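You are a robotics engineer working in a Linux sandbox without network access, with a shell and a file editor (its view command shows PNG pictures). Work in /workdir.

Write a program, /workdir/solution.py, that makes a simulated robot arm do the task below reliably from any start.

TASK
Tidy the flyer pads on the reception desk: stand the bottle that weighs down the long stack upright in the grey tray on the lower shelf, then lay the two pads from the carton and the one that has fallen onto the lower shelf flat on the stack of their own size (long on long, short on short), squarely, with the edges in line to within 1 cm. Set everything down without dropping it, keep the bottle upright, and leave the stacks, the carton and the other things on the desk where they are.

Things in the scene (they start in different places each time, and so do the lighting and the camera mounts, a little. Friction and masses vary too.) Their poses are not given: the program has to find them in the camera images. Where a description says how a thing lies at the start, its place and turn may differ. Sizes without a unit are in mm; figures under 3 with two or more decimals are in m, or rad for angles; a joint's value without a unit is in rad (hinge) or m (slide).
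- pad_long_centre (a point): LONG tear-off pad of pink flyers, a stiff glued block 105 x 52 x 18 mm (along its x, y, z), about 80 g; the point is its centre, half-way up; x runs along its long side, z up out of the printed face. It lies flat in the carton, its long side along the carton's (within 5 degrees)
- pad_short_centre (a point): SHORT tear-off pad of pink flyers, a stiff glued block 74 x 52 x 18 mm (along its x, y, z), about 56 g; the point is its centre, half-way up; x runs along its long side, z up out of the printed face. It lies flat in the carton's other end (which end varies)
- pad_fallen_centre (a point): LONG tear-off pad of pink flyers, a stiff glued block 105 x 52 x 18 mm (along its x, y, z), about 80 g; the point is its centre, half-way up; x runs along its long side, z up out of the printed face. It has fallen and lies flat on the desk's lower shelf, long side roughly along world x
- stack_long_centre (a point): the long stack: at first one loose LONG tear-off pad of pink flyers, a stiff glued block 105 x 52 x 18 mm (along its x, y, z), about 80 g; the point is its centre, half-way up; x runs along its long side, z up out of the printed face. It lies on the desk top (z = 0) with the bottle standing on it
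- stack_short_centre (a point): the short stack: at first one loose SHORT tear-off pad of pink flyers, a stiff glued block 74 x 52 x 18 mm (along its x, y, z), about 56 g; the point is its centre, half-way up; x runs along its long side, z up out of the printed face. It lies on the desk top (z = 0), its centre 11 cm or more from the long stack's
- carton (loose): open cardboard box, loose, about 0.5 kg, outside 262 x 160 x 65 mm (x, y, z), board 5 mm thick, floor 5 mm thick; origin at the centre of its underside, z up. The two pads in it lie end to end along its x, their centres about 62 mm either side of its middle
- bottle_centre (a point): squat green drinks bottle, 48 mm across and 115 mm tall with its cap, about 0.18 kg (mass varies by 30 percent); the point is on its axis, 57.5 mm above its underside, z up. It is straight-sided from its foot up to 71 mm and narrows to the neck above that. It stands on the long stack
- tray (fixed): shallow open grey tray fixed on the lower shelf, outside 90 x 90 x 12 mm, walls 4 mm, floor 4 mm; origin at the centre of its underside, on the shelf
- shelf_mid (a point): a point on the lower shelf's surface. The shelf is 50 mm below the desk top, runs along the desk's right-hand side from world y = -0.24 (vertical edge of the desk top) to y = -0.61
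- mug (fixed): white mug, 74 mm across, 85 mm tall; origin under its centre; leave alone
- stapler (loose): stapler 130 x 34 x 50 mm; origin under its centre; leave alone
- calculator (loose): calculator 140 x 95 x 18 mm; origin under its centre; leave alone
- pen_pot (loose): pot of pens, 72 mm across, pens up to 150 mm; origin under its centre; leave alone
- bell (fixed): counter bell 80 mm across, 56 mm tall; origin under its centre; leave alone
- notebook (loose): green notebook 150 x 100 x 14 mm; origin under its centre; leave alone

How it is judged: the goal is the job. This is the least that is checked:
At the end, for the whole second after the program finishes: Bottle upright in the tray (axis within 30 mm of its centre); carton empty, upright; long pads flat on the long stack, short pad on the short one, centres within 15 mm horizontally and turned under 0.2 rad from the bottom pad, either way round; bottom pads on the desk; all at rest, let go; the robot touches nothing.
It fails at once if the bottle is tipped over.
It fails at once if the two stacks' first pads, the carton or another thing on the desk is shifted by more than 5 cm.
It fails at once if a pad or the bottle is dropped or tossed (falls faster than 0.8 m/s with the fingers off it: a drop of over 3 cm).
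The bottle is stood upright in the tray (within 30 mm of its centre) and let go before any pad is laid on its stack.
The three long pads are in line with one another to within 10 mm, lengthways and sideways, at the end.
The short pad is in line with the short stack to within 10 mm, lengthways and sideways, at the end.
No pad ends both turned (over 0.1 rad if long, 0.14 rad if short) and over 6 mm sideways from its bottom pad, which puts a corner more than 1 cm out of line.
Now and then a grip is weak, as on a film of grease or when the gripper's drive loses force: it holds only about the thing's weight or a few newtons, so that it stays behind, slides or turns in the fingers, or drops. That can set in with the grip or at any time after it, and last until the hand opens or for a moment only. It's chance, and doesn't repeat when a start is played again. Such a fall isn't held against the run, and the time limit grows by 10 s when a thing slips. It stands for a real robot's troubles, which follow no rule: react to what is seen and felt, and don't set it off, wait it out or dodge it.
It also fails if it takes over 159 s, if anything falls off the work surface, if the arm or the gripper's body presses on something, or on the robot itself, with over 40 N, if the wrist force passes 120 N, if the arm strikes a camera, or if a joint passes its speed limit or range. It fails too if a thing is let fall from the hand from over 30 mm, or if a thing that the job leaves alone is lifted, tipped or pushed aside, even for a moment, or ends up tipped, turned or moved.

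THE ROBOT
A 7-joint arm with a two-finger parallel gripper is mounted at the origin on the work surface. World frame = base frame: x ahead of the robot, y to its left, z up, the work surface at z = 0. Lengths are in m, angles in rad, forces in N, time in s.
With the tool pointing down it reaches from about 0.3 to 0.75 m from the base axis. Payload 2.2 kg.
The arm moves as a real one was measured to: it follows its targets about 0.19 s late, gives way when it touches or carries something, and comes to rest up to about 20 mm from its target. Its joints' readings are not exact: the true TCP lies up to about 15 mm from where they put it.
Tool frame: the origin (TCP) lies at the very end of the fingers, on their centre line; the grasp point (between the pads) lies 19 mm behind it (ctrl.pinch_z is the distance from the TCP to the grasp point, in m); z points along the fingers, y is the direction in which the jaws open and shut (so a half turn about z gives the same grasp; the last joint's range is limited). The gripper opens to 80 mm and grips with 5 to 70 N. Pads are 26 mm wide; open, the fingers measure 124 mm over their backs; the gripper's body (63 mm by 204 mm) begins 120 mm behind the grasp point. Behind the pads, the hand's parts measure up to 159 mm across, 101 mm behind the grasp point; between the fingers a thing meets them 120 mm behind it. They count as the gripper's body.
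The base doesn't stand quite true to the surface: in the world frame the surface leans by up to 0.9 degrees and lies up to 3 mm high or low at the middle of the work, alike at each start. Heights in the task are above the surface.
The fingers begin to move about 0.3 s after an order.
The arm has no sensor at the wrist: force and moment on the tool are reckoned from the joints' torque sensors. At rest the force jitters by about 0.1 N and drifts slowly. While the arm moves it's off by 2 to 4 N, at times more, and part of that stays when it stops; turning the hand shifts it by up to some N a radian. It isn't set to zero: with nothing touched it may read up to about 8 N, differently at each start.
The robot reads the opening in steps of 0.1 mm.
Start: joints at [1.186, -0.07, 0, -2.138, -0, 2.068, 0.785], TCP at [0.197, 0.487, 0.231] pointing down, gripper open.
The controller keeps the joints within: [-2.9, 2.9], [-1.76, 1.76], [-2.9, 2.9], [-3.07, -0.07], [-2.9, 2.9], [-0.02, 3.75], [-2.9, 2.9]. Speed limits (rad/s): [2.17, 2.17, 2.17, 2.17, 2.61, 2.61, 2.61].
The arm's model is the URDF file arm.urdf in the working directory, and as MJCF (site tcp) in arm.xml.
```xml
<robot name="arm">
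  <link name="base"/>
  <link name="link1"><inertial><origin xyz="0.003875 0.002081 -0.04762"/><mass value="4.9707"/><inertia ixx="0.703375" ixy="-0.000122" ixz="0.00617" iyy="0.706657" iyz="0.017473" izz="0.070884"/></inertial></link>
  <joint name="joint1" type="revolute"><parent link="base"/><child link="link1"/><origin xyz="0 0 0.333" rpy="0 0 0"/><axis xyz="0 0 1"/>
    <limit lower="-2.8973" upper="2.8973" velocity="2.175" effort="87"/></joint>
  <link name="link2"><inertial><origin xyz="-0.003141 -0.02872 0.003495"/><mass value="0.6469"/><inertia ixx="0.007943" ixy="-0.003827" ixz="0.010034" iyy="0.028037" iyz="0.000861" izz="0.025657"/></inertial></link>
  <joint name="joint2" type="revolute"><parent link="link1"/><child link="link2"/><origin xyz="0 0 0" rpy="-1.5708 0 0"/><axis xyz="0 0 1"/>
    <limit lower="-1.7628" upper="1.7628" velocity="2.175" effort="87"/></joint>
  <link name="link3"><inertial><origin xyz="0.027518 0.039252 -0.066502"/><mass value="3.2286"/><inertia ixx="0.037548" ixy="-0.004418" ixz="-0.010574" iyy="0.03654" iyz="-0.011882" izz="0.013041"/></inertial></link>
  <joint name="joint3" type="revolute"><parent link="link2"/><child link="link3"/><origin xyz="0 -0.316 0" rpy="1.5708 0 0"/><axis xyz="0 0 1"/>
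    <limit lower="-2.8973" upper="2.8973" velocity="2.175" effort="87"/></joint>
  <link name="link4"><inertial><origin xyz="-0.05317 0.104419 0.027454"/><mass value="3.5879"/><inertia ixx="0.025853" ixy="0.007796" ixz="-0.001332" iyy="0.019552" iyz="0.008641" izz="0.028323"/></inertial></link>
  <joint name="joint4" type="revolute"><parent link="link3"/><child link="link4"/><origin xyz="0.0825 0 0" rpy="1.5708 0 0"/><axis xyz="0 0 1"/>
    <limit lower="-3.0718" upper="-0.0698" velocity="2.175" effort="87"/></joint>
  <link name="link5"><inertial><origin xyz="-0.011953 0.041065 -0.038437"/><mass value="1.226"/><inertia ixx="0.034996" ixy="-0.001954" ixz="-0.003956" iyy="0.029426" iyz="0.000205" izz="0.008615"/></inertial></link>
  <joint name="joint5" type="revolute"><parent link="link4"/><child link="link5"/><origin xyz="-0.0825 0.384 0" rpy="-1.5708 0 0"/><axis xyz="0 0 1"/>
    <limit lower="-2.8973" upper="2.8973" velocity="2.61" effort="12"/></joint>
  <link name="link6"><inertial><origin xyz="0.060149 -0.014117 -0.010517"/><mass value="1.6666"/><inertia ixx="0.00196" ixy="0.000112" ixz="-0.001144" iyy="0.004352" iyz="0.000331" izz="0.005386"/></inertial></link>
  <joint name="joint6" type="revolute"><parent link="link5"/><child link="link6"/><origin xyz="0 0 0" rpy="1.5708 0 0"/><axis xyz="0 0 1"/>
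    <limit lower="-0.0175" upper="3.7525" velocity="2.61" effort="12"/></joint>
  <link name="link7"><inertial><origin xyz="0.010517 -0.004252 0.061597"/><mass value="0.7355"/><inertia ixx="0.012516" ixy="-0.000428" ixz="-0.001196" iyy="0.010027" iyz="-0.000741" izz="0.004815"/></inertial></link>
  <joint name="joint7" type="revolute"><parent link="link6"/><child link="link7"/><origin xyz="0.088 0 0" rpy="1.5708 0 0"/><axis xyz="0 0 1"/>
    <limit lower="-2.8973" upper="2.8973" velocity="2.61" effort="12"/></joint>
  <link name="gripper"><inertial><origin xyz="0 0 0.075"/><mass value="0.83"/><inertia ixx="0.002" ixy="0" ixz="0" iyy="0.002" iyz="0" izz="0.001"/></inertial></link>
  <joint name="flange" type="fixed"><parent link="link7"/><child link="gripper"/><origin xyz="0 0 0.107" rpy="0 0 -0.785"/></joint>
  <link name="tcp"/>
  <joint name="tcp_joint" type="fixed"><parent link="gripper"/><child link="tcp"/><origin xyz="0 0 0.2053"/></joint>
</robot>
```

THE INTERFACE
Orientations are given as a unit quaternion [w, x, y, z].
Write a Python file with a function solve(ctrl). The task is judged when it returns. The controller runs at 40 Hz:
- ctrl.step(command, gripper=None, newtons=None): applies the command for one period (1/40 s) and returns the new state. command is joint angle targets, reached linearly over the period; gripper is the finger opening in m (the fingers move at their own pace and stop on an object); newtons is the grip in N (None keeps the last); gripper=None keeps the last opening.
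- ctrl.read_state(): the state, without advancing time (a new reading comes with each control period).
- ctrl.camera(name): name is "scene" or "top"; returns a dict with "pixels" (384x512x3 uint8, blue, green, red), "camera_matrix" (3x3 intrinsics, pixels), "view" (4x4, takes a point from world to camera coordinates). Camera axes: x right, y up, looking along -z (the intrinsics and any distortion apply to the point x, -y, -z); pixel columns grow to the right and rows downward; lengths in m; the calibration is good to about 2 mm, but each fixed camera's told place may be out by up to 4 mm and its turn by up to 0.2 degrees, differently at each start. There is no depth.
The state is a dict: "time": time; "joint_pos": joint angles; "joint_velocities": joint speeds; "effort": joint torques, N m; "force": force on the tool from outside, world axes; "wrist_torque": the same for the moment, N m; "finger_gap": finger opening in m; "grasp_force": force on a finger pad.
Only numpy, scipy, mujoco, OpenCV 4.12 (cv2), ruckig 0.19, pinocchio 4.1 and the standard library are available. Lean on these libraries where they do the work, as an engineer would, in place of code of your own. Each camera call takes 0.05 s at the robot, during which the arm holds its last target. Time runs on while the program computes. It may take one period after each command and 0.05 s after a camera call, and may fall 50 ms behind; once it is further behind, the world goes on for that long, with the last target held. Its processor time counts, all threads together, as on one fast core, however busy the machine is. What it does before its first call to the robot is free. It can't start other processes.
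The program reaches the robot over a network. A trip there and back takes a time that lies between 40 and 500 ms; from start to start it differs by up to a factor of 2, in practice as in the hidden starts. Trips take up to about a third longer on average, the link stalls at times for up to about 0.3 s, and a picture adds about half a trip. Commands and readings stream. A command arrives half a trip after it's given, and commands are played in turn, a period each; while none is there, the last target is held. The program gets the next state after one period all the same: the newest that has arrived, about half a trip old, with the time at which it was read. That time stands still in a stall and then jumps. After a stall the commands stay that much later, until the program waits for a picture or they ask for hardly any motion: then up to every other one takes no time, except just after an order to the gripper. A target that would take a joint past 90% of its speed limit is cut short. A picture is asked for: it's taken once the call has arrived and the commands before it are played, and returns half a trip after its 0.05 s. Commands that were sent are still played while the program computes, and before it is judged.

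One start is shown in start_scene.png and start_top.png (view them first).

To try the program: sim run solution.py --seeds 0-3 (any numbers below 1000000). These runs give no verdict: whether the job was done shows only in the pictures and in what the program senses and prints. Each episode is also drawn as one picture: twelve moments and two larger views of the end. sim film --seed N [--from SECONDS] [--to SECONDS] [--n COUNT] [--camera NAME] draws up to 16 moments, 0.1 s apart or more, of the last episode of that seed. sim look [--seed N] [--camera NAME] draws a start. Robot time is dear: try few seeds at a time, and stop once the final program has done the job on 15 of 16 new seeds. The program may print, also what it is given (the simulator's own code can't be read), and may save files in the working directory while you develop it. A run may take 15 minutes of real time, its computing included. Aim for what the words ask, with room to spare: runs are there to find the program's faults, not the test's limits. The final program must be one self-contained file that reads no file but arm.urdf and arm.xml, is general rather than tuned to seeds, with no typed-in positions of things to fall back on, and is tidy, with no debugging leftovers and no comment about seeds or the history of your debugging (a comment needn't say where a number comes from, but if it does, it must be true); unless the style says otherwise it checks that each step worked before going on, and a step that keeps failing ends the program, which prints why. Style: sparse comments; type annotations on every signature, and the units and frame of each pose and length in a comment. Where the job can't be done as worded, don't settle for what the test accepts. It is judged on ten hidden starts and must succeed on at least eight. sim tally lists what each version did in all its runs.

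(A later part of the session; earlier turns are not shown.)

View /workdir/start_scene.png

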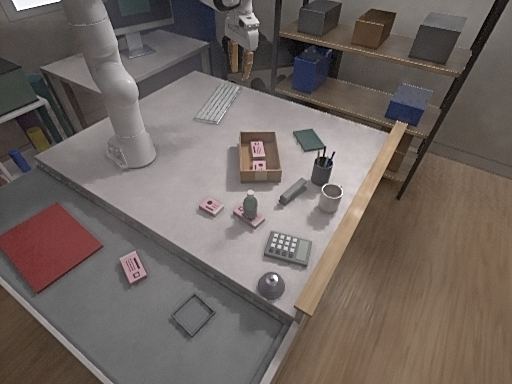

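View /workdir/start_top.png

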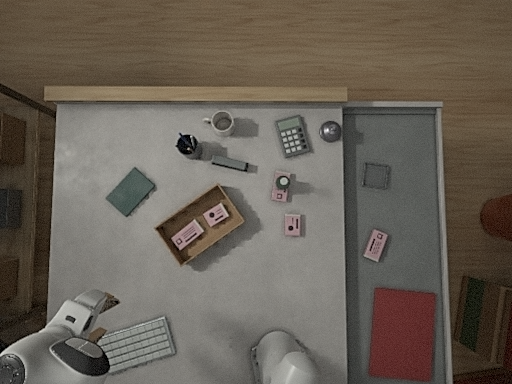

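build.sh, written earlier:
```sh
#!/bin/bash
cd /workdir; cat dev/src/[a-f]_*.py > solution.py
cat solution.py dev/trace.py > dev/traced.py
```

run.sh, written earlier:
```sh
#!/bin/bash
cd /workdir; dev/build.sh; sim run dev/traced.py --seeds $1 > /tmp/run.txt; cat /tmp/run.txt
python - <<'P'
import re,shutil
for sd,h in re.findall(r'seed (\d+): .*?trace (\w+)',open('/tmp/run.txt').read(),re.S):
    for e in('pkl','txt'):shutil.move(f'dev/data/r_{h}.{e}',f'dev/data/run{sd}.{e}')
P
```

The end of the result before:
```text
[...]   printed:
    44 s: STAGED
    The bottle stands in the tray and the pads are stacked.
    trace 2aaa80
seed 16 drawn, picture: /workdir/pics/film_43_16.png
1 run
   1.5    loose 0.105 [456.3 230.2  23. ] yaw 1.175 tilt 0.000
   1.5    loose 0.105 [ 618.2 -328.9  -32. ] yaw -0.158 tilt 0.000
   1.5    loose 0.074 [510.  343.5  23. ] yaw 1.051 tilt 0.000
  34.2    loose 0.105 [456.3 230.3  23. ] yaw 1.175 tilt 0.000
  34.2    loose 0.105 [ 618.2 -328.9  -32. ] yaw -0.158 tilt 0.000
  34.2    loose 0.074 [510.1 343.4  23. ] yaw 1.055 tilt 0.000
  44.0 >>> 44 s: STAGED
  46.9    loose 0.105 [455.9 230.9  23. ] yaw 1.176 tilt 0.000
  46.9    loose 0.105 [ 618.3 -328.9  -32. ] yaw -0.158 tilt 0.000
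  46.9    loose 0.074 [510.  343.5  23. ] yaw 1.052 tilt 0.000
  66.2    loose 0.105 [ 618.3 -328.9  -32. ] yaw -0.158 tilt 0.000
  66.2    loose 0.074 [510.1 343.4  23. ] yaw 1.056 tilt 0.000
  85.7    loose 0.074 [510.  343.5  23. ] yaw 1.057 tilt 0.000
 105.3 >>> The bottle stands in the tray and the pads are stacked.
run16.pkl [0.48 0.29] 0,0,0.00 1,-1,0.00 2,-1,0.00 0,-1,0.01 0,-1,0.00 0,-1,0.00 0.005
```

```bash
cd /workdir && python - <<'E'
import sys;sys.path.insert(0,'dev');from ed import *
edit('dev/src/f_job.py',
("        pressing = shifted(arm.tool, z=-0.002)  # lightly, or the carton would come along\n",
"""        # A firm press would take the carton along.
        depth = 0.0045 if in_carton(self.desk.carton, pad.pose.translation) else 0.007
        pressing = shifted(arm.tool, z=-depth)
"""))
E
sed -i 's/j.drag_pad(pad,shifted(pad.pose,\*j.desk.carton.rotation\[:2,1\]\*.056))/_ic=in_carton;_G["in_carton"]=lambda *a:False;j.drag_pad(pad,shifted(pad.pose,*j.desk.carton.rotation[:2,1]*.056));_G["in_carton"]=_ic/' dev/fault.py
dev/run.sh 16 2>&1 | tail -30; grep -e loose -e '>>>' dev/data/run16.txt | head -30; python /tmp/c.py | grep run16
```

```text
seed 16: ran (120.12 s, 2.77 s of it while the program computed)
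  peaks (forces smoothed over 0.04 s; joint_speed as a share of its limit): {'wrist_N': 14.05, 'joint_speed': 0.61}
  printed:
    44 s: STAGED
    56 s: a pad had to be dragged clear before it could be gripped
    The bottle stands in the tray and the pads are stacked.
    trace 2aaa80
seed 16 drawn, picture: /workdir/pics/film_44_16.png
1 run
   1.5    loose 0.105 [456.3 230.2  23. ] yaw 1.175 tilt 0.000
   1.5    loose 0.105 [ 618.2 -328.9  -32. ] yaw -0.158 tilt 0.000
   1.5    loose 0.074 [510.  343.5  23. ] yaw 1.051 tilt 0.000
  33.9    loose 0.105 [456.2 230.4  23. ] yaw 1.176 tilt 0.000
  33.9    loose 0.105 [ 618.3 -328.9  -32. ] yaw -0.157 tilt 0.000
  33.9    loose 0.074 [510.  343.5  23. ] yaw 1.057 tilt 0.000
  43.9 >>> 44 s: STAGED
  46.8    loose 0.105 [416.4 255.8  23. ] yaw 1.175 tilt 0.000
  46.8    loose 0.105 [ 618.2 -328.9  -32. ] yaw -0.159 tilt 0.000
  46.8    loose 0.074 [510.2 343.4  23. ] yaw 1.056 tilt 0.000
  46.8 >>> drag 0.04s   R =
  56.0 >>> 56 s: a pad had to be dragged clear before it could be gripped
  59.1    loose 0.074 [509.9 343.5  23. ] yaw 1.053 tilt 0.000
  59.1    loose 0.105 [ 618.3 -328.9  -32. ] yaw -0.158 tilt 0.000
  59.1    loose 0.105 [464.6 256.4  23. ] yaw 1.181 tilt 0.000
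  78.5    loose 0.105 [464.7 256.6  23. ] yaw 1.180 tilt 0.000
  78.5    loose 0.105 [ 618.2 -328.9  -32. ] yaw -0.158 tilt 0.000
  99.1    loose 0.105 [ 618.3 -328.9  -32. ] yaw -0.158 tilt 0.000
 118.4 >>> The bottle stands in the tray and the pads are stacked.
run16.pkl [0.48 0.29] 0,0,0.00 1,-1,0.00 1,-2,0.01 0,-1,0.01 0,-1,0.00 0,-1,0.00 1,-1,0.00 0.005
```

```bash
cd /workdir && mv dev/fault.py dev/fault_staged.txt && dev/build.sh && awk 'length>100{print FILENAME":"FNR": "length": "$0}' dev/src/*.py; python - <<'E'
import ast,re
src=open('/workdir/solution.py').read();t=ast.parse(src)
for n in ast.walk(t):
    if isinstance(n,ast.FunctionDef):
        for a in n.args.args+n.args.kwonlyargs+([n.args.vararg] if n.args.vararg else []):
            if a.arg!='self' and a.annotation is None: print('noann',n.name,a.arg)
            used=any(isinstance(m,ast.Name) and m.id==a.arg for m in ast.walk(n))
            if not used and a.arg!='self':print('unused arg',n.name,a.arg)
        if n.returns is None: print('noret',n.name)
names=set()
for n in t.body:
    if isinstance(n,(ast.FunctionDef,ast.ClassDef)):names.add(n.name)
    if isinstance(n,ast.ClassDef):
        for m in n.body:
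            if isinstance(m,ast.FunctionDef):names.add(m.name)
    if isinstance(n,ast.Assign):
        for m in ast.walk(n.targets[0]):
            if isinstance(m,ast.Name):names.add(m.id)
    if isinstance(n,(ast.Import,ast.ImportFrom)):
        for a in n.names:names.add(a.asname or a.name)
for k in names:
    if len(re.findall(r'\b'+k+r'\b',src))<2:print('unused',k)
print(len(src.splitlines()))
E
grep -n "clear_of\|bottle_faces" solution.py | wc -l; sim tally | tail -15
```

```text
dev/src/f_job.py:149: 101:         clear = top.clear_of(self.solids() + [apply(self.bottle, ring(0.1, 0.0))]).astype(np.float32)
dev/src/f_job.py:358: 101:         slip = expected.inverse() * find_held_bottle(scene, expected, hand_solids(arm.tool, arm.gap))
dev/src/f_job.py:456: 102:             pose = find_pad_near(scene, uppermost, hidden + [expected.solid()], 0.02, stack.pads[:-1])
dev/src/f_job.py:461: 101:         """Take a pad that has swung to bare desk, and tip the hand to level it as far as is safe."""
dev/src/f_job.py:464: 103:         level = flat_pose(*self.desk.bare_spot.translation[:2], CARRY_Z, yaw_of(pose)) * grip.inverse()
unused annotations
1513
21
versions 1-1: 1 runs
version 2, dev/probe2.py: 1 runs, on seeds 2; peak wrist force 2 N, highest fall 0 mm, largest shift of a thing to be left alone 0 mm
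version 3, dev/probe0.py: 16 runs, on seeds 3-18; peak wrist force 0 N, highest fall 0 mm, largest shift of a thing to be left alone 0 mm
version 4, dev/traced.py: 1 runs, on seeds 1; peak wrist force 24 N, highest fall 0 mm, largest shift of a thing to be left alone 0 mm
version 5, dev/traced.py: 1 runs, on seeds 1; peak wrist force 20 N, highest fall 0 mm, largest shift of a thing to be left alone 1 mm
version 6, dev/traced.py: 8 runs, on seeds 2-9; peak wrist force 16 N, highest fall 1 mm, largest shift of a thing to be left alone 73 mm
version 7, dev/traced.py: 1 runs, on seeds 8; peak wrist force 16 N, highest fall 1 mm, largest shift of a thing to be left alone 5 mm
version 8, dev/traced.py: 4 runs, on seeds 8,10-12; peak wrist force 14 N, highest fall 0 mm, largest shift of a thing to be left alone 3 mm
version 9, dev/traced.py: 4 runs, on seeds 12-15; peak wrist force 17 N, highest fall 102 mm, largest shift of a thing to be left alone 77 mm
version 10, dev/traced.py: 3 runs, on seeds 13,16-17; peak wrist force 39 N, highest fall 28 mm, largest shift of a thing to be left alone 427 mm
version 11, dev/traced.py: 2 runs, on seeds 13,16; peak wrist force 14 N, highest fall 0 mm, largest shift of a thing to be left alone 78 mm
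version 12, dev/traced.py: 1 runs, on seeds 16; peak wrist force 14 N, highest fall 0 mm, largest shift of a thing to be left alone 1 mm
version 13, dev/traced.py: 1 runs, on seeds 16; peak wrist force 14 N, highest fall 0 mm, largest shift of a thing to be left alone 1 mm
The program as it stands hasn't run.
```

```bash
cd /workdir && python - <<'E'
import sys;sys.path.insert(0,'dev');from ed import *
edit('dev/src/f_job.py',
('''        clear = top.clear_of(self.solids() + [apply(self.bottle, ring(0.1, 0.0))]).astype(np.float32)
''','''        taken = self.solids() + [apply(self.bottle, ring(0.1, 0.0))]
        clear = top.clear_of(taken).astype(np.float32)
'''),
('''        slip = expected.inverse() * find_held_bottle(scene, expected, hand_solids(arm.tool, arm.gap))
''','''        seen = find_held_bottle(scene, expected, hand_solids(arm.tool, arm.gap))
        slip = expected.inverse() * seen
'''),
('''            uppermost = stack.pads[-1]
            pose = find_pad_near(scene, uppermost, hidden + [expected.solid()], 0.02, stack.pads[:-1])
''','''            *below, uppermost = stack.pads
            pose = find_pad_near(scene, uppermost, hidden + [expected.solid()], 0.02, below)
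'''),
('''"""Take a pad that has swung to bare desk, and tip the hand to level it as far as is safe."""''',
'''"""Take a swung pad to bare desk, and tip the hand to level it as far as is safe."""'''),
('''        arm = self.arm
        pose = arm.tool * grip
        level = flat_pose(*self.desk.bare_spot.translation[:2], CARRY_Z, yaw_of(pose)) * grip.inverse()
''','''        arm, spot = self.arm, self.desk.bare_spot
        level = flat_pose(*spot.translation[:2], CARRY_Z, yaw_of(arm.tool * grip)) * grip.inverse()
'''),
('''    def all_pads(self)''','''    def summary(self) -> str:
        worst = max(out_of_line(upper.pose, under.pose, stack.length)
                    for stack in self.stacks.values()
                    for under, upper in combinations(stack.pads, 2))
        return (f"the bottle stands {1000 * spacing(self.bottle, self.tray):.0f} mm from the tray's"
                f" centre and the pads' edges are in line to within {1000 * worst:.1f} mm")

    def all_pads(self)'''),
('''    try:
        Job(ctrl).run()
''','''    job = Job(ctrl)
    try:
        job.run()
'''),
('''print("The bottle stands in the tray and the pads are stacked.")''','''print(f"Done: as seen by the cameras, {job.desk.summary()}")'''))
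edit('dev/src/a_head.py',("from itertools import product","from itertools import combinations, product"))
E
dev/build.sh; awk 'length>100' solution.py; OMP_NUM_THREADS=1 python dev/t3.py 2>&1 | tail -20 | cut -c1-200; sim run solution.py --seeds 100-103
```

```text
1 1.95 bottle [ 0.5449 -0.0718  0.0177] short [0.5804 0.0481] route [array([ 0.59, -0.36])] 1 [12, 10, 7]
2 1.73 bottle [0.4528 0.0524 0.0168] short [ 0.5398 -0.0744] route [array([ 0.46, -0.13]), array([ 0.52, -0.43])] 1 [12, 7, 10]
3 1.65 bottle [ 0.543  -0.1598  0.0184] short [0.463  0.0437] route [array([ 0.6 , -0.33])] 1 [12, 10, 8]
4 1.32 bottle [0.4988 0.0786 0.0178] short [ 0.641  -0.1571] route [array([ 0.55, -0.44])] 1 [12, 8, 8]
5 1.49 bottle [ 0.4608 -0.0539  0.0176] short [ 0.5637 -0.1521] route [array([ 0.51, -0.22]), array([ 0.62, -0.31])] 1 [8, 12, 8]
6 1.38 bottle [ 0.4672 -0.151   0.0169] short [0.5212 0.0137] route [array([ 0.42, -0.35])] 1 [12, 8, 8]
7 1.42 bottle [ 0.6076 -0.0801  0.0171] short [0.5289 0.0107] route [array([ 0.52, -0.42])] 1 [12, 8, 8]
8 1.34 bottle [0.5502 0.0555 0.0188] short [ 0.5028 -0.0972] route [array([ 0.62, -0.3 ])] 1 [12, 9, 8]
9 1.3 bottle [ 0.4646 -0.151   0.017 ] short [0.4831 0.0832] route [array([ 0.33, -0.32]), array([ 0.47, -0.42])] 1 [7, 6, 8]
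10 1.81 bottle [0.4703 0.0558 0.0147] short [ 0.6321 -0.1795] route [array([ 0.51, -0.31])] 1 [8, 12, 8]
11 1.82 bottle [ 0.4173 -0.0485  0.0178] short [ 0.5228 -0.1004] route [array([ 0.52, -0.39])] 1 [12, 10, 9]
12 1.67 bottle [ 0.437  -0.1454  0.017 ] short [ 0.4952 -0.0026] route [array([ 0.5 , -0.32])] 2 [10, 10, 7]
13 1.83 bottle [ 0.5494 -0.09    0.0172] short [0.6203 0.0547] route [array([ 0.46, -0.32])] 1 [8, 12, 6]
14 1.63 bottle [ 0.5578 -0.0924  0.017 ] short [0.5756 0.1004] route [array([ 0.61, -0.36])] 1 [12, 8, 8]
15 1.66 bottle [0.6392 0.0431 0.0168] short [ 0.6132 -0.1716] route [array([ 0.36, -0.28]), array([ 0.52, -0.47])] 1 [9, 9, 9]
16 1.67 bottle [ 0.5445 -0.1041  0.0165] short [0.493  0.0595] route [array([ 0.49, -0.39])] 1 [8, 12, 10]
17 1.61 bottle [0.5877 0.0169 0.0206] short [ 0.4592 -0.1297] route [array([ 0.53, -0.16]), array([ 0.36, -0.44])] 1 [8, 12, 9]
18 2.44 bottle [ 0.5252 -0.1437  0.0168] short [ 0.5305 -0.043 ] route [array([ 0.33, -0.37]), array([ 0.55, -0.45])] 1 [12, 9, 9]
seed 100: ran (101.92 s, 1.99 s of it while the program computed)
  peaks (forces smoothed over 0.04 s; joint_speed as a share of its limit): {'wrist_N': 9.38, 'joint_speed': 0.62}
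  printed:
    Done: as seen by the cameras, the bottle stands 2 mm from the tray's centre and the pads' edges are in line to within 4.6 mm
seed 101: ran (96.39 s, 1.76 s of it while the program computed)
  peaks (forces smoothed over 0.04 s; joint_speed as a share of its limit): {'wrist_N': 11.46, 'joint_speed': 0.62}
  printed:
    Done: as seen by the cameras, the bottle stands 3 mm from the tray's centre and the pads' edges are in line to within 2.8 mm
seed 102: ran (99.8 s, 1.98 s of it while the program computed)
  peaks (forces smoothed over 0.04 s; joint_speed as a share of its limit): {'wrist_N': 12.26, 'joint_speed': 0.61}
  printed:
    Done: as seen by the cameras, the bottle stands 2 mm from the tray's centre and the pads' edges are in line to within 3.5 mm
seed 103: ran (95.57 s, 1.89 s of it while the program computed)
  peaks (forces smoothed over 0.04 s; joint_speed as a share of its limit): {'wrist_N': 13.0, 'joint_speed': 0.61}
  printed:
    Done: as seen by the cameras, the bottle stands 8 mm from the tray's centre and the pads' edges are in line to within 2.1 mm
seed 100 drawn, picture: /workdir/pics/film_48_100.png
seed 101 drawn, picture: /workdir/pics/film_48_101.png
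seed 102 drawn, picture: /workdir/pics/film_48_102.png
seed 103 drawn, picture: /workdir/pics/film_48_103.png
4 run
```

View /workdir/pics/film_48_100.png

```bash
cd /workdir && sim tally | tail -3; python -c "
import cv2;print(cv2.imread('pics/film_48_100.png').shape)"
```

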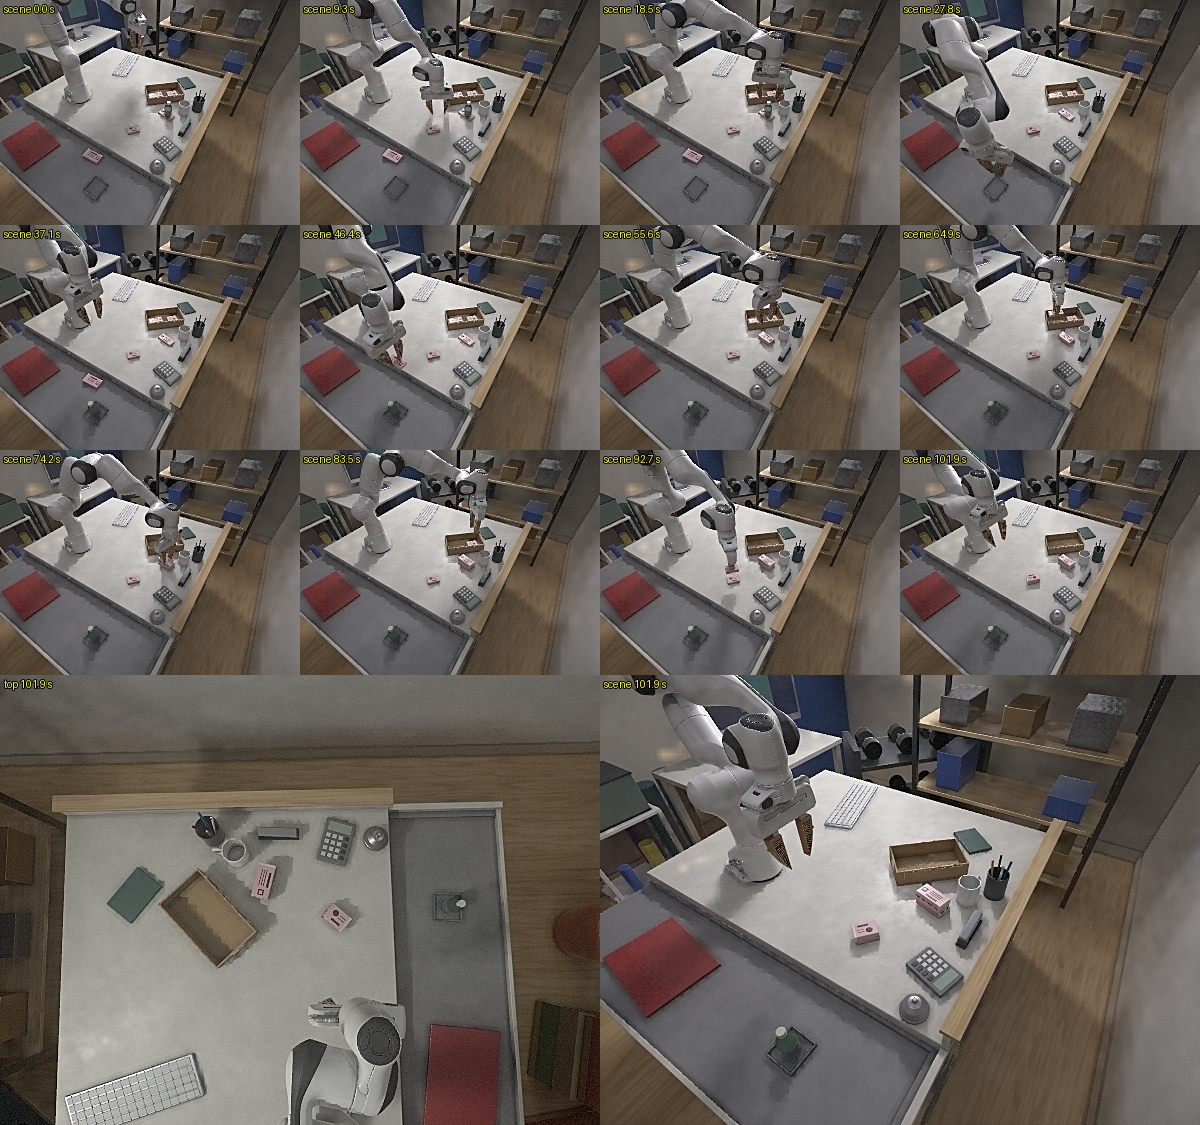

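```text
version 12, dev/traced.py: 1 runs, on seeds 16; peak wrist force 14 N, highest fall 0 mm, largest shift of a thing to be left alone 1 mm
version 13, dev/traced.py: 1 runs, on seeds 16; peak wrist force 14 N, highest fall 0 mm, largest shift of a thing to be left alone 1 mm
version 14, solution.py as it stands: 4 runs, on seeds 100-103; peak wrist force 13 N, highest fall 0 mm, largest shift of a thing to be left alone 2 mm
(1125, 1200, 3)
```

```bash
cd /workdir && sim run solution.py --seeds 104-109 | grep -v drawn; sim tally | tail -1
```

```text
seed 104: ran (114.31 s, 2.57 s of it while the program computed)
  peaks (forces smoothed over 0.04 s; joint_speed as a share of its limit): {'wrist_N': 11.12, 'joint_speed': 0.61}
  printed:
    44 s: the thing slipped in the fingers
    Done: as seen by the cameras, the bottle stands 3 mm from the tray's centre and the pads' edges are in line to within 2.8 mm
seed 105: ran (98.15 s, 2.5 s of it while the program computed)
  peaks (forces smoothed over 0.04 s; joint_speed as a share of its limit): {'wrist_N': 10.07, 'joint_speed': 0.61}
  printed:
    Done: as seen by the cameras, the bottle stands 2 mm from the tray's centre and the pads' edges are in line to within 4.0 mm
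seed 106: ran (90.28 s, 1.91 s of it while the program computed)
  peaks (forces smoothed over 0.04 s; joint_speed as a share of its limit): {'wrist_N': 14.73, 'joint_speed': 0.61}
  printed:
    Done: as seen by the cameras, the bottle stands 5 mm from the tray's centre and the pads' edges are in line to within 2.3 mm
seed 107: ran (95.77 s, 1.62 s of it while the program computed)
  peaks (forces smoothed over 0.04 s; joint_speed as a share of its limit): {'wrist_N': 10.69, 'joint_speed': 0.61}
  printed:
    Done: as seen by the cameras, the bottle stands 5 mm from the tray's centre and the pads' edges are in line to within 3.9 mm
seed 108: ran (104.22 s, 2.37 s of it while the program computed)
  peaks (forces smoothed over 0.04 s; joint_speed as a share of its limit): {'wrist_N': 10.28, 'joint_speed': 0.61}
  printed:
    62 s: the thing slipped in the fingers
    Done: as seen by the cameras, the bottle stands 5 mm from the tray's centre and the pads' edges are in line to within 3.6 mm
seed 109: ran (97.42 s, 3.55 s of it while the program computed)
  peaks (forces smoothed over 0.04 s; joint_speed as a share of its limit): {'wrist_N': 12.28, 'joint_speed': 0.62}
  printed:
    Done: as seen by the cameras, the bottle stands 6 mm from the tray's centre and the pads' edges are in line to within 6.3 mm
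6 run
version 14, solution.py as it stands: 10 runs, on seeds 100-109; peak wrist force 15 N, highest fall 0 mm, largest shift of a thing to be left alone 2 mm
```

```bash
cd /workdir && cat > dev/ends.py <<'E'
import sys,glob,cv2,numpy as np
rows=[]
for s in sys.argv[1:]:
    f=max(glob.glob(f'pics/film_*_{s}.png'),key=lambda p:int(p.split('_')[1]));im=cv2.imread(f)[675:]
    a=cv2.resize(im[110:370,60:520],None,fx=1.3,fy=1.3,interpolation=cv2.INTER_CUBIC)
    b=cv2.resize(im[130:420,720:1040],(373,338),interpolation=cv2.INTER_CUBIC)
    r=np.hstack([a,b]);cv2.putText(r,s,(5,25),0,.8,(0,255,255),2);rows.append(r)
if len(rows)%2:rows.append(rows[0]*0)
cv2.imwrite('/tmp/a.png',np.vstack([np.hstack(rows[i:i+2]) for i in range(0,len(rows),2)]))
E
python dev/ends.py 101 102 103 104 105 106 107 108 109
```

View /tmp/a.png

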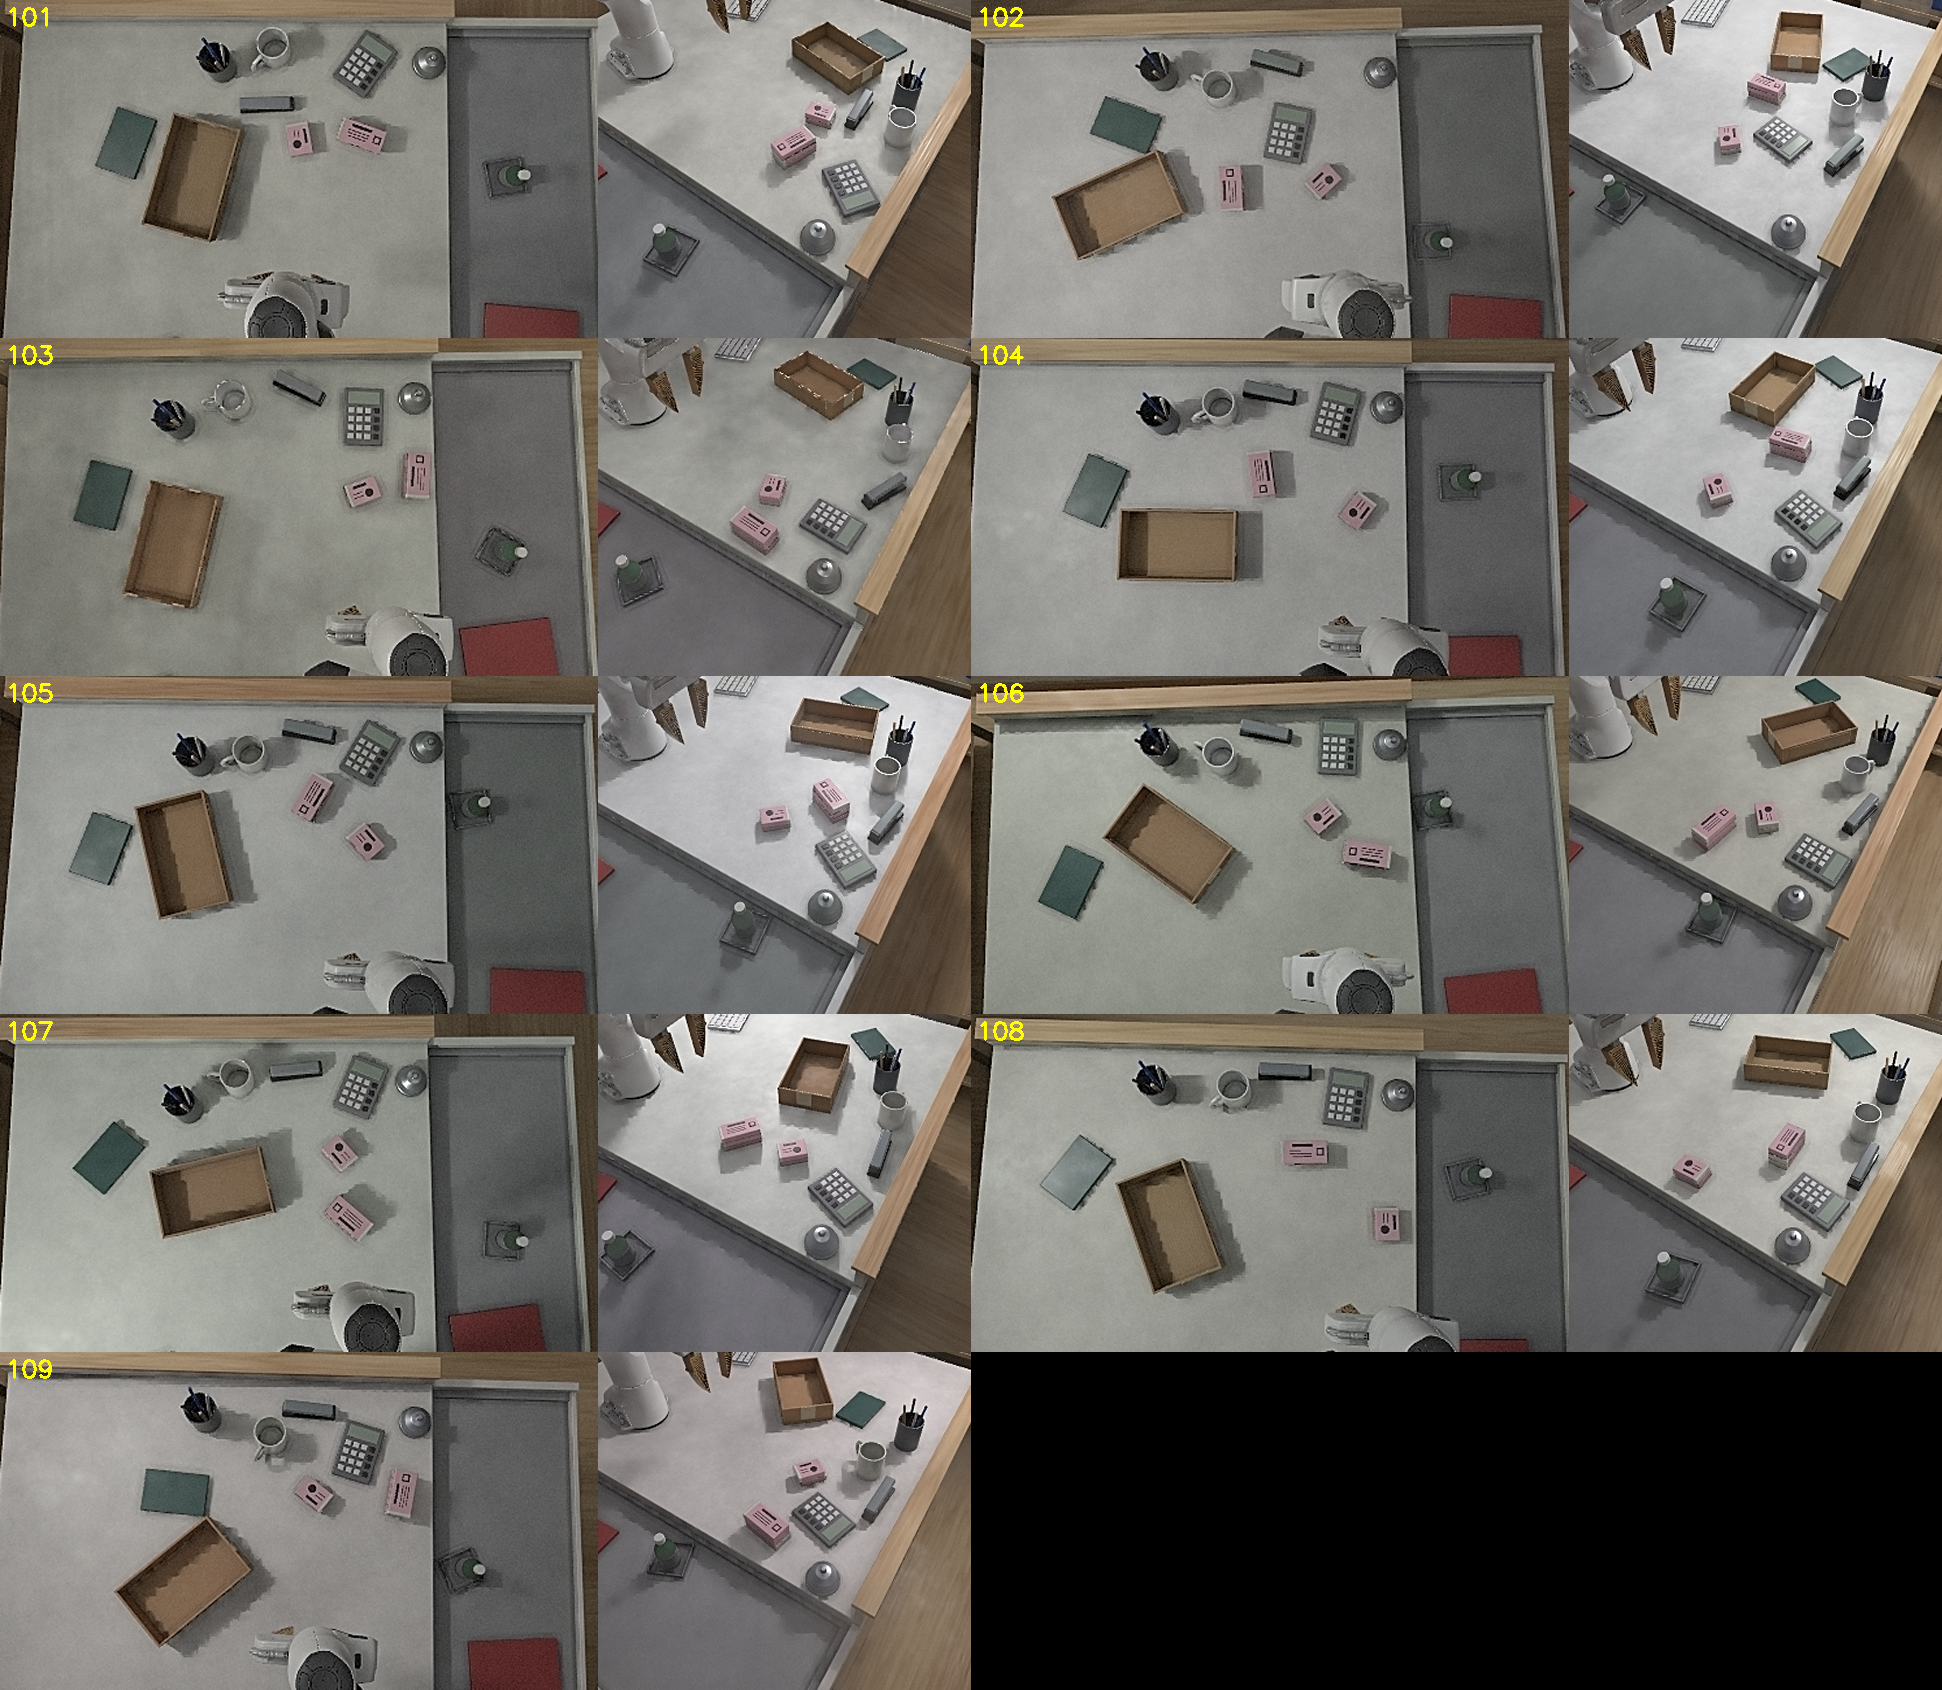

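```bash
cd /workdir && sim run solution.py --seeds 110-115 | grep -v drawn; sim tally | tail -1; python dev/ends.py 110 111 112 113 114 115
```

View /tmp/a.png

```text
seed 110: ran (93.22 s, 2.36 s of it while the program computed)
  peaks (forces smoothed over 0.04 s; joint_speed as a share of its limit): {'wrist_N': 12.93, 'joint_speed': 0.61}
  printed:
    Done: as seen by the cameras, the bottle stands 4 mm from the tray's centre and the pads' edges are in line to within 5.3 mm
seed 111: ran (88.73 s, 1.88 s of it while the program computed)
  peaks (forces smoothed over 0.04 s; joint_speed as a share of its limit): {'wrist_N': 13.72, 'joint_speed': 0.61}
  printed:
    Done: as seen by the cameras, the bottle stands 4 mm from the tray's centre and the pads' edges are in line to within 1.6 mm
seed 112: ran (116.36 s, 2.62 s of it while the program computed)
  peaks (forces smoothed over 0.04 s; joint_speed as a share of its limit): {'wrist_N': 14.15, 'joint_speed': 0.61}
  printed:
    90 s: the thing slipped in the fingers
    Done: as seen by the cameras, the bottle stands 4 mm from the tray's centre and the pads' edges are in line to within 1.3 mm
seed 113: ran (114.36 s, 2.38 s of it while the program computed)
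  peaks (forces smoothed over 0.04 s; joint_speed as a share of its limit): {'wrist_N': 16.41, 'joint_speed': 0.61}
  printed:
    56 s: what was set down is not in its place
    Done: as seen by the cameras, the bottle stands 5 mm from the tray's centre and the pads' edges are in line to within 5.0 mm
seed 114: ran (96.75 s, 2.0 s of it while the program computed)
  peaks (forces smoothed over 0.04 s; joint_speed as a share of its limit): {'wrist_N': 11.24, 'joint_speed': 0.61}
  printed:
    Done: as seen by the cameras, the bottle stands 1 mm from the tray's centre and the pads' edges are in line to within 2.1 mm
seed 115: ran (95.97 s, 1.9 s of it while the program computed)
  peaks (forces smoothed over 0.04 s; joint_speed as a share of its limit): {'wrist_N': 12.67, 'joint_speed': 0.61}
  printed:
    Done: as seen by the cameras, the bottle stands 5 mm from the tray's centre and the pads' edges are in line to within 1.3 mm
6 run
version 14, solution.py as it stands: 16 runs, on seeds 100-115; peak wrist force 16 N, highest fall 0 mm, largest shift of a thing to be left alone 2 mm
```

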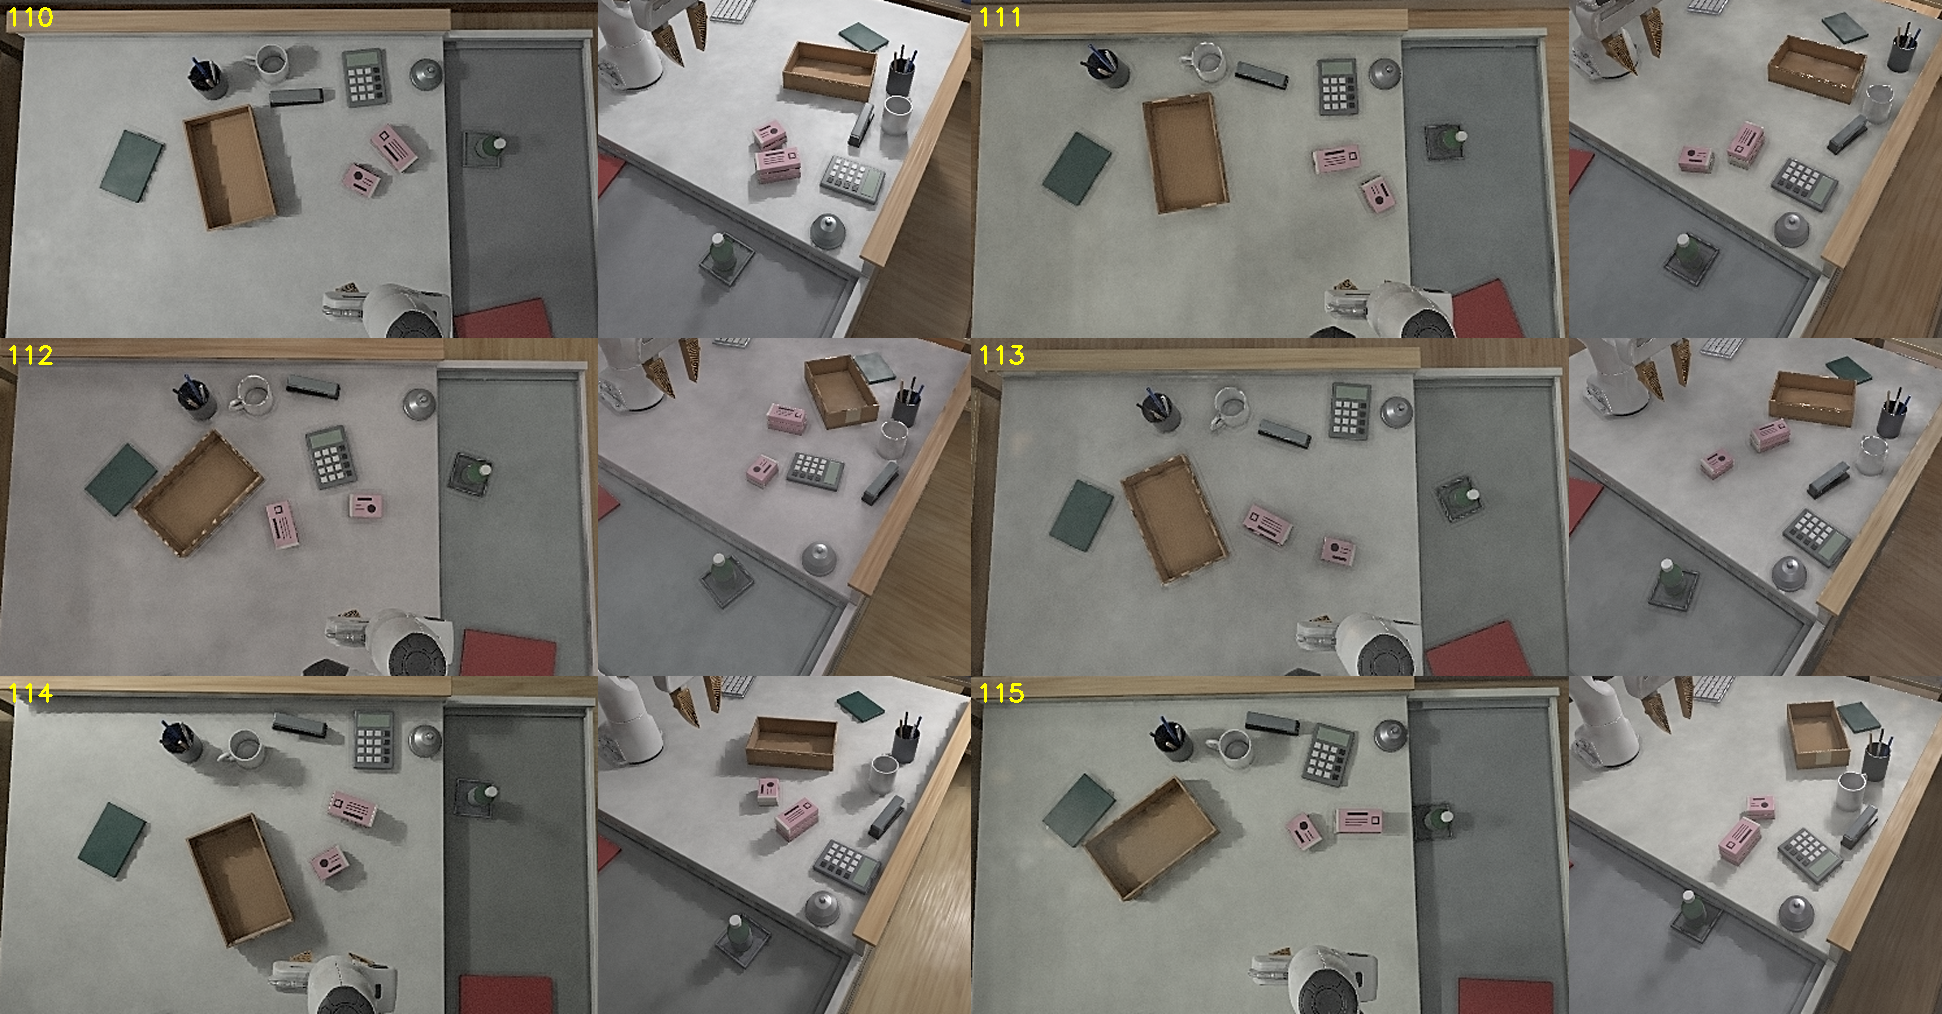

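```bash
cd /workdir && for a in "104 39 44.5" "108 58 62.5" "112 85 90.5" "113 45 53"; do set -- $a; sim film --seed $1 --from $2 --to $3 --n 12 --camera scene; done; ls -t pics | head -4; cmp <(cat dev/src/[a-f]_*.py) solution.py && echo same; sim tally | tail -1
```

```text
picture: /workdir/pics/part_3_104.png
picture: /workdir/pics/part_4_108.png
picture: /workdir/pics/part_5_112.png
picture: /workdir/pics/part_6_113.png
part_6_113.png
part_5_112.png
part_4_108.png
part_3_104.png
same
version 14, solution.py as it stands: 16 runs, on seeds 100-115; peak wrist force 16 N, highest fall 0 mm, largest shift of a thing to be left alone 2 mm
```

View /workdir/pics/part_3_104.png

View /workdir/pics/part_4_108.png

View /workdir/pics/part_5_112.png

View /workdir/pics/part_6_113.png

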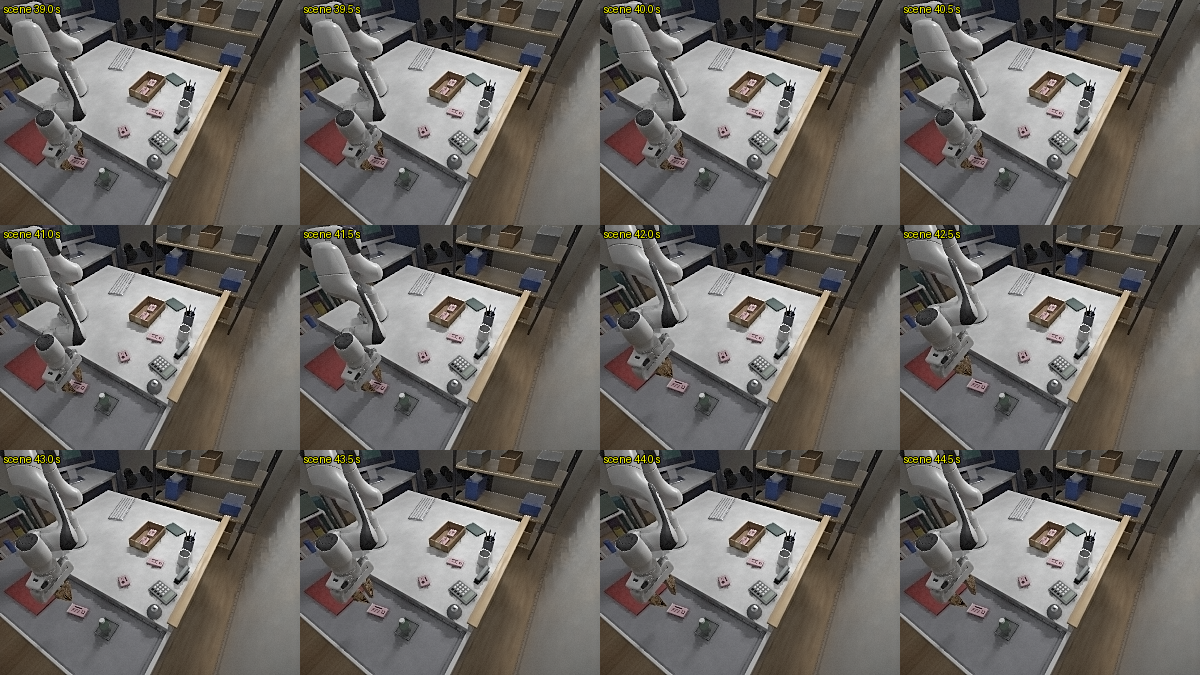

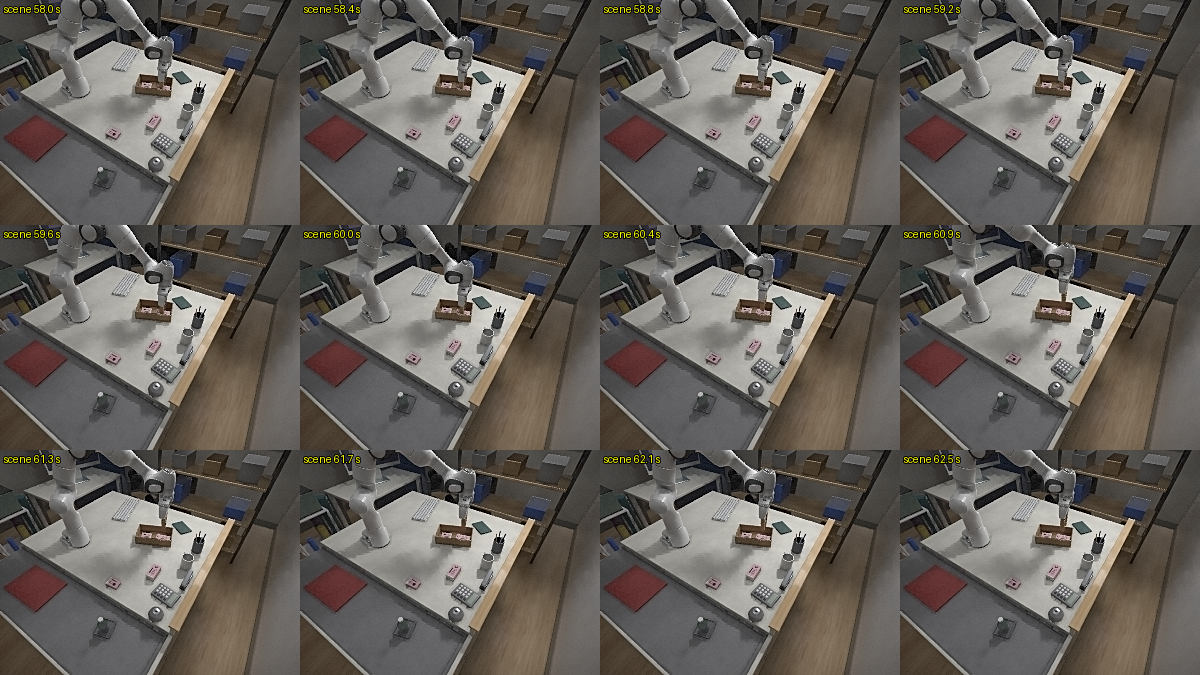

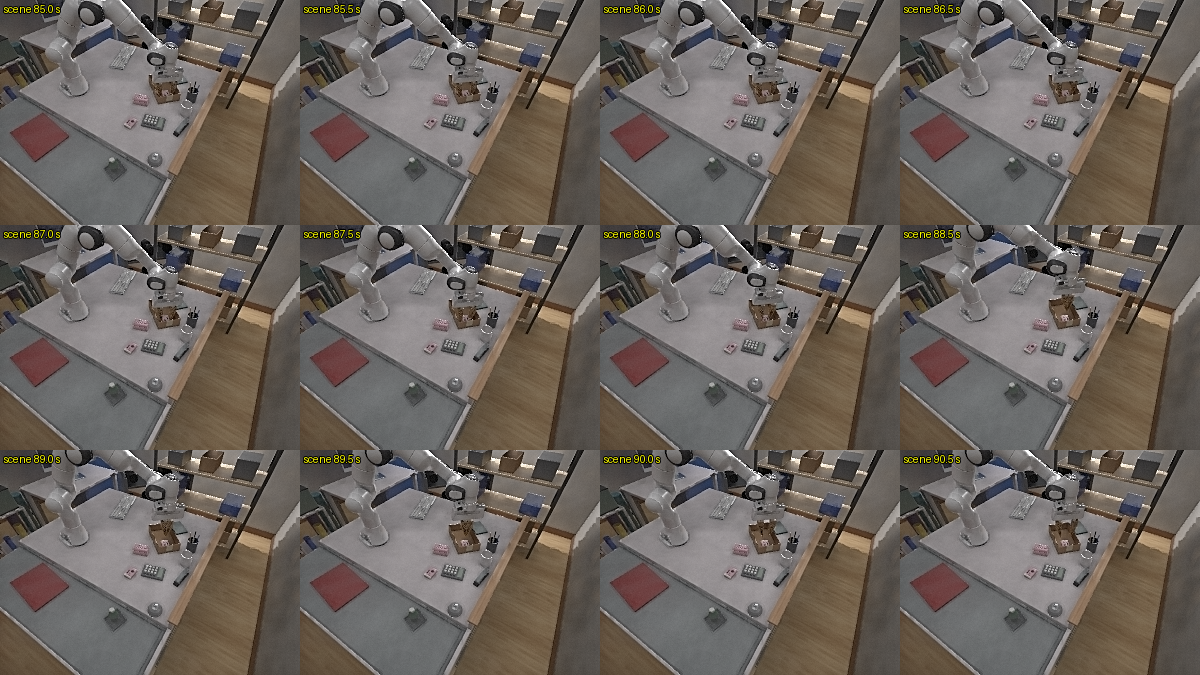

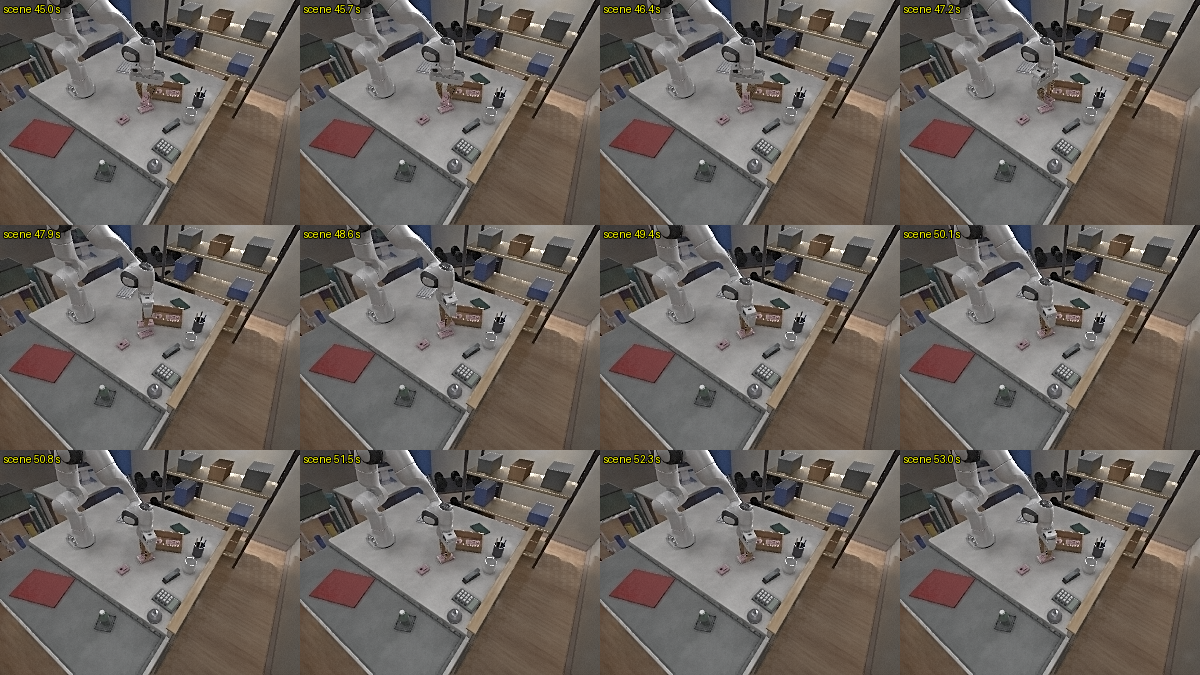

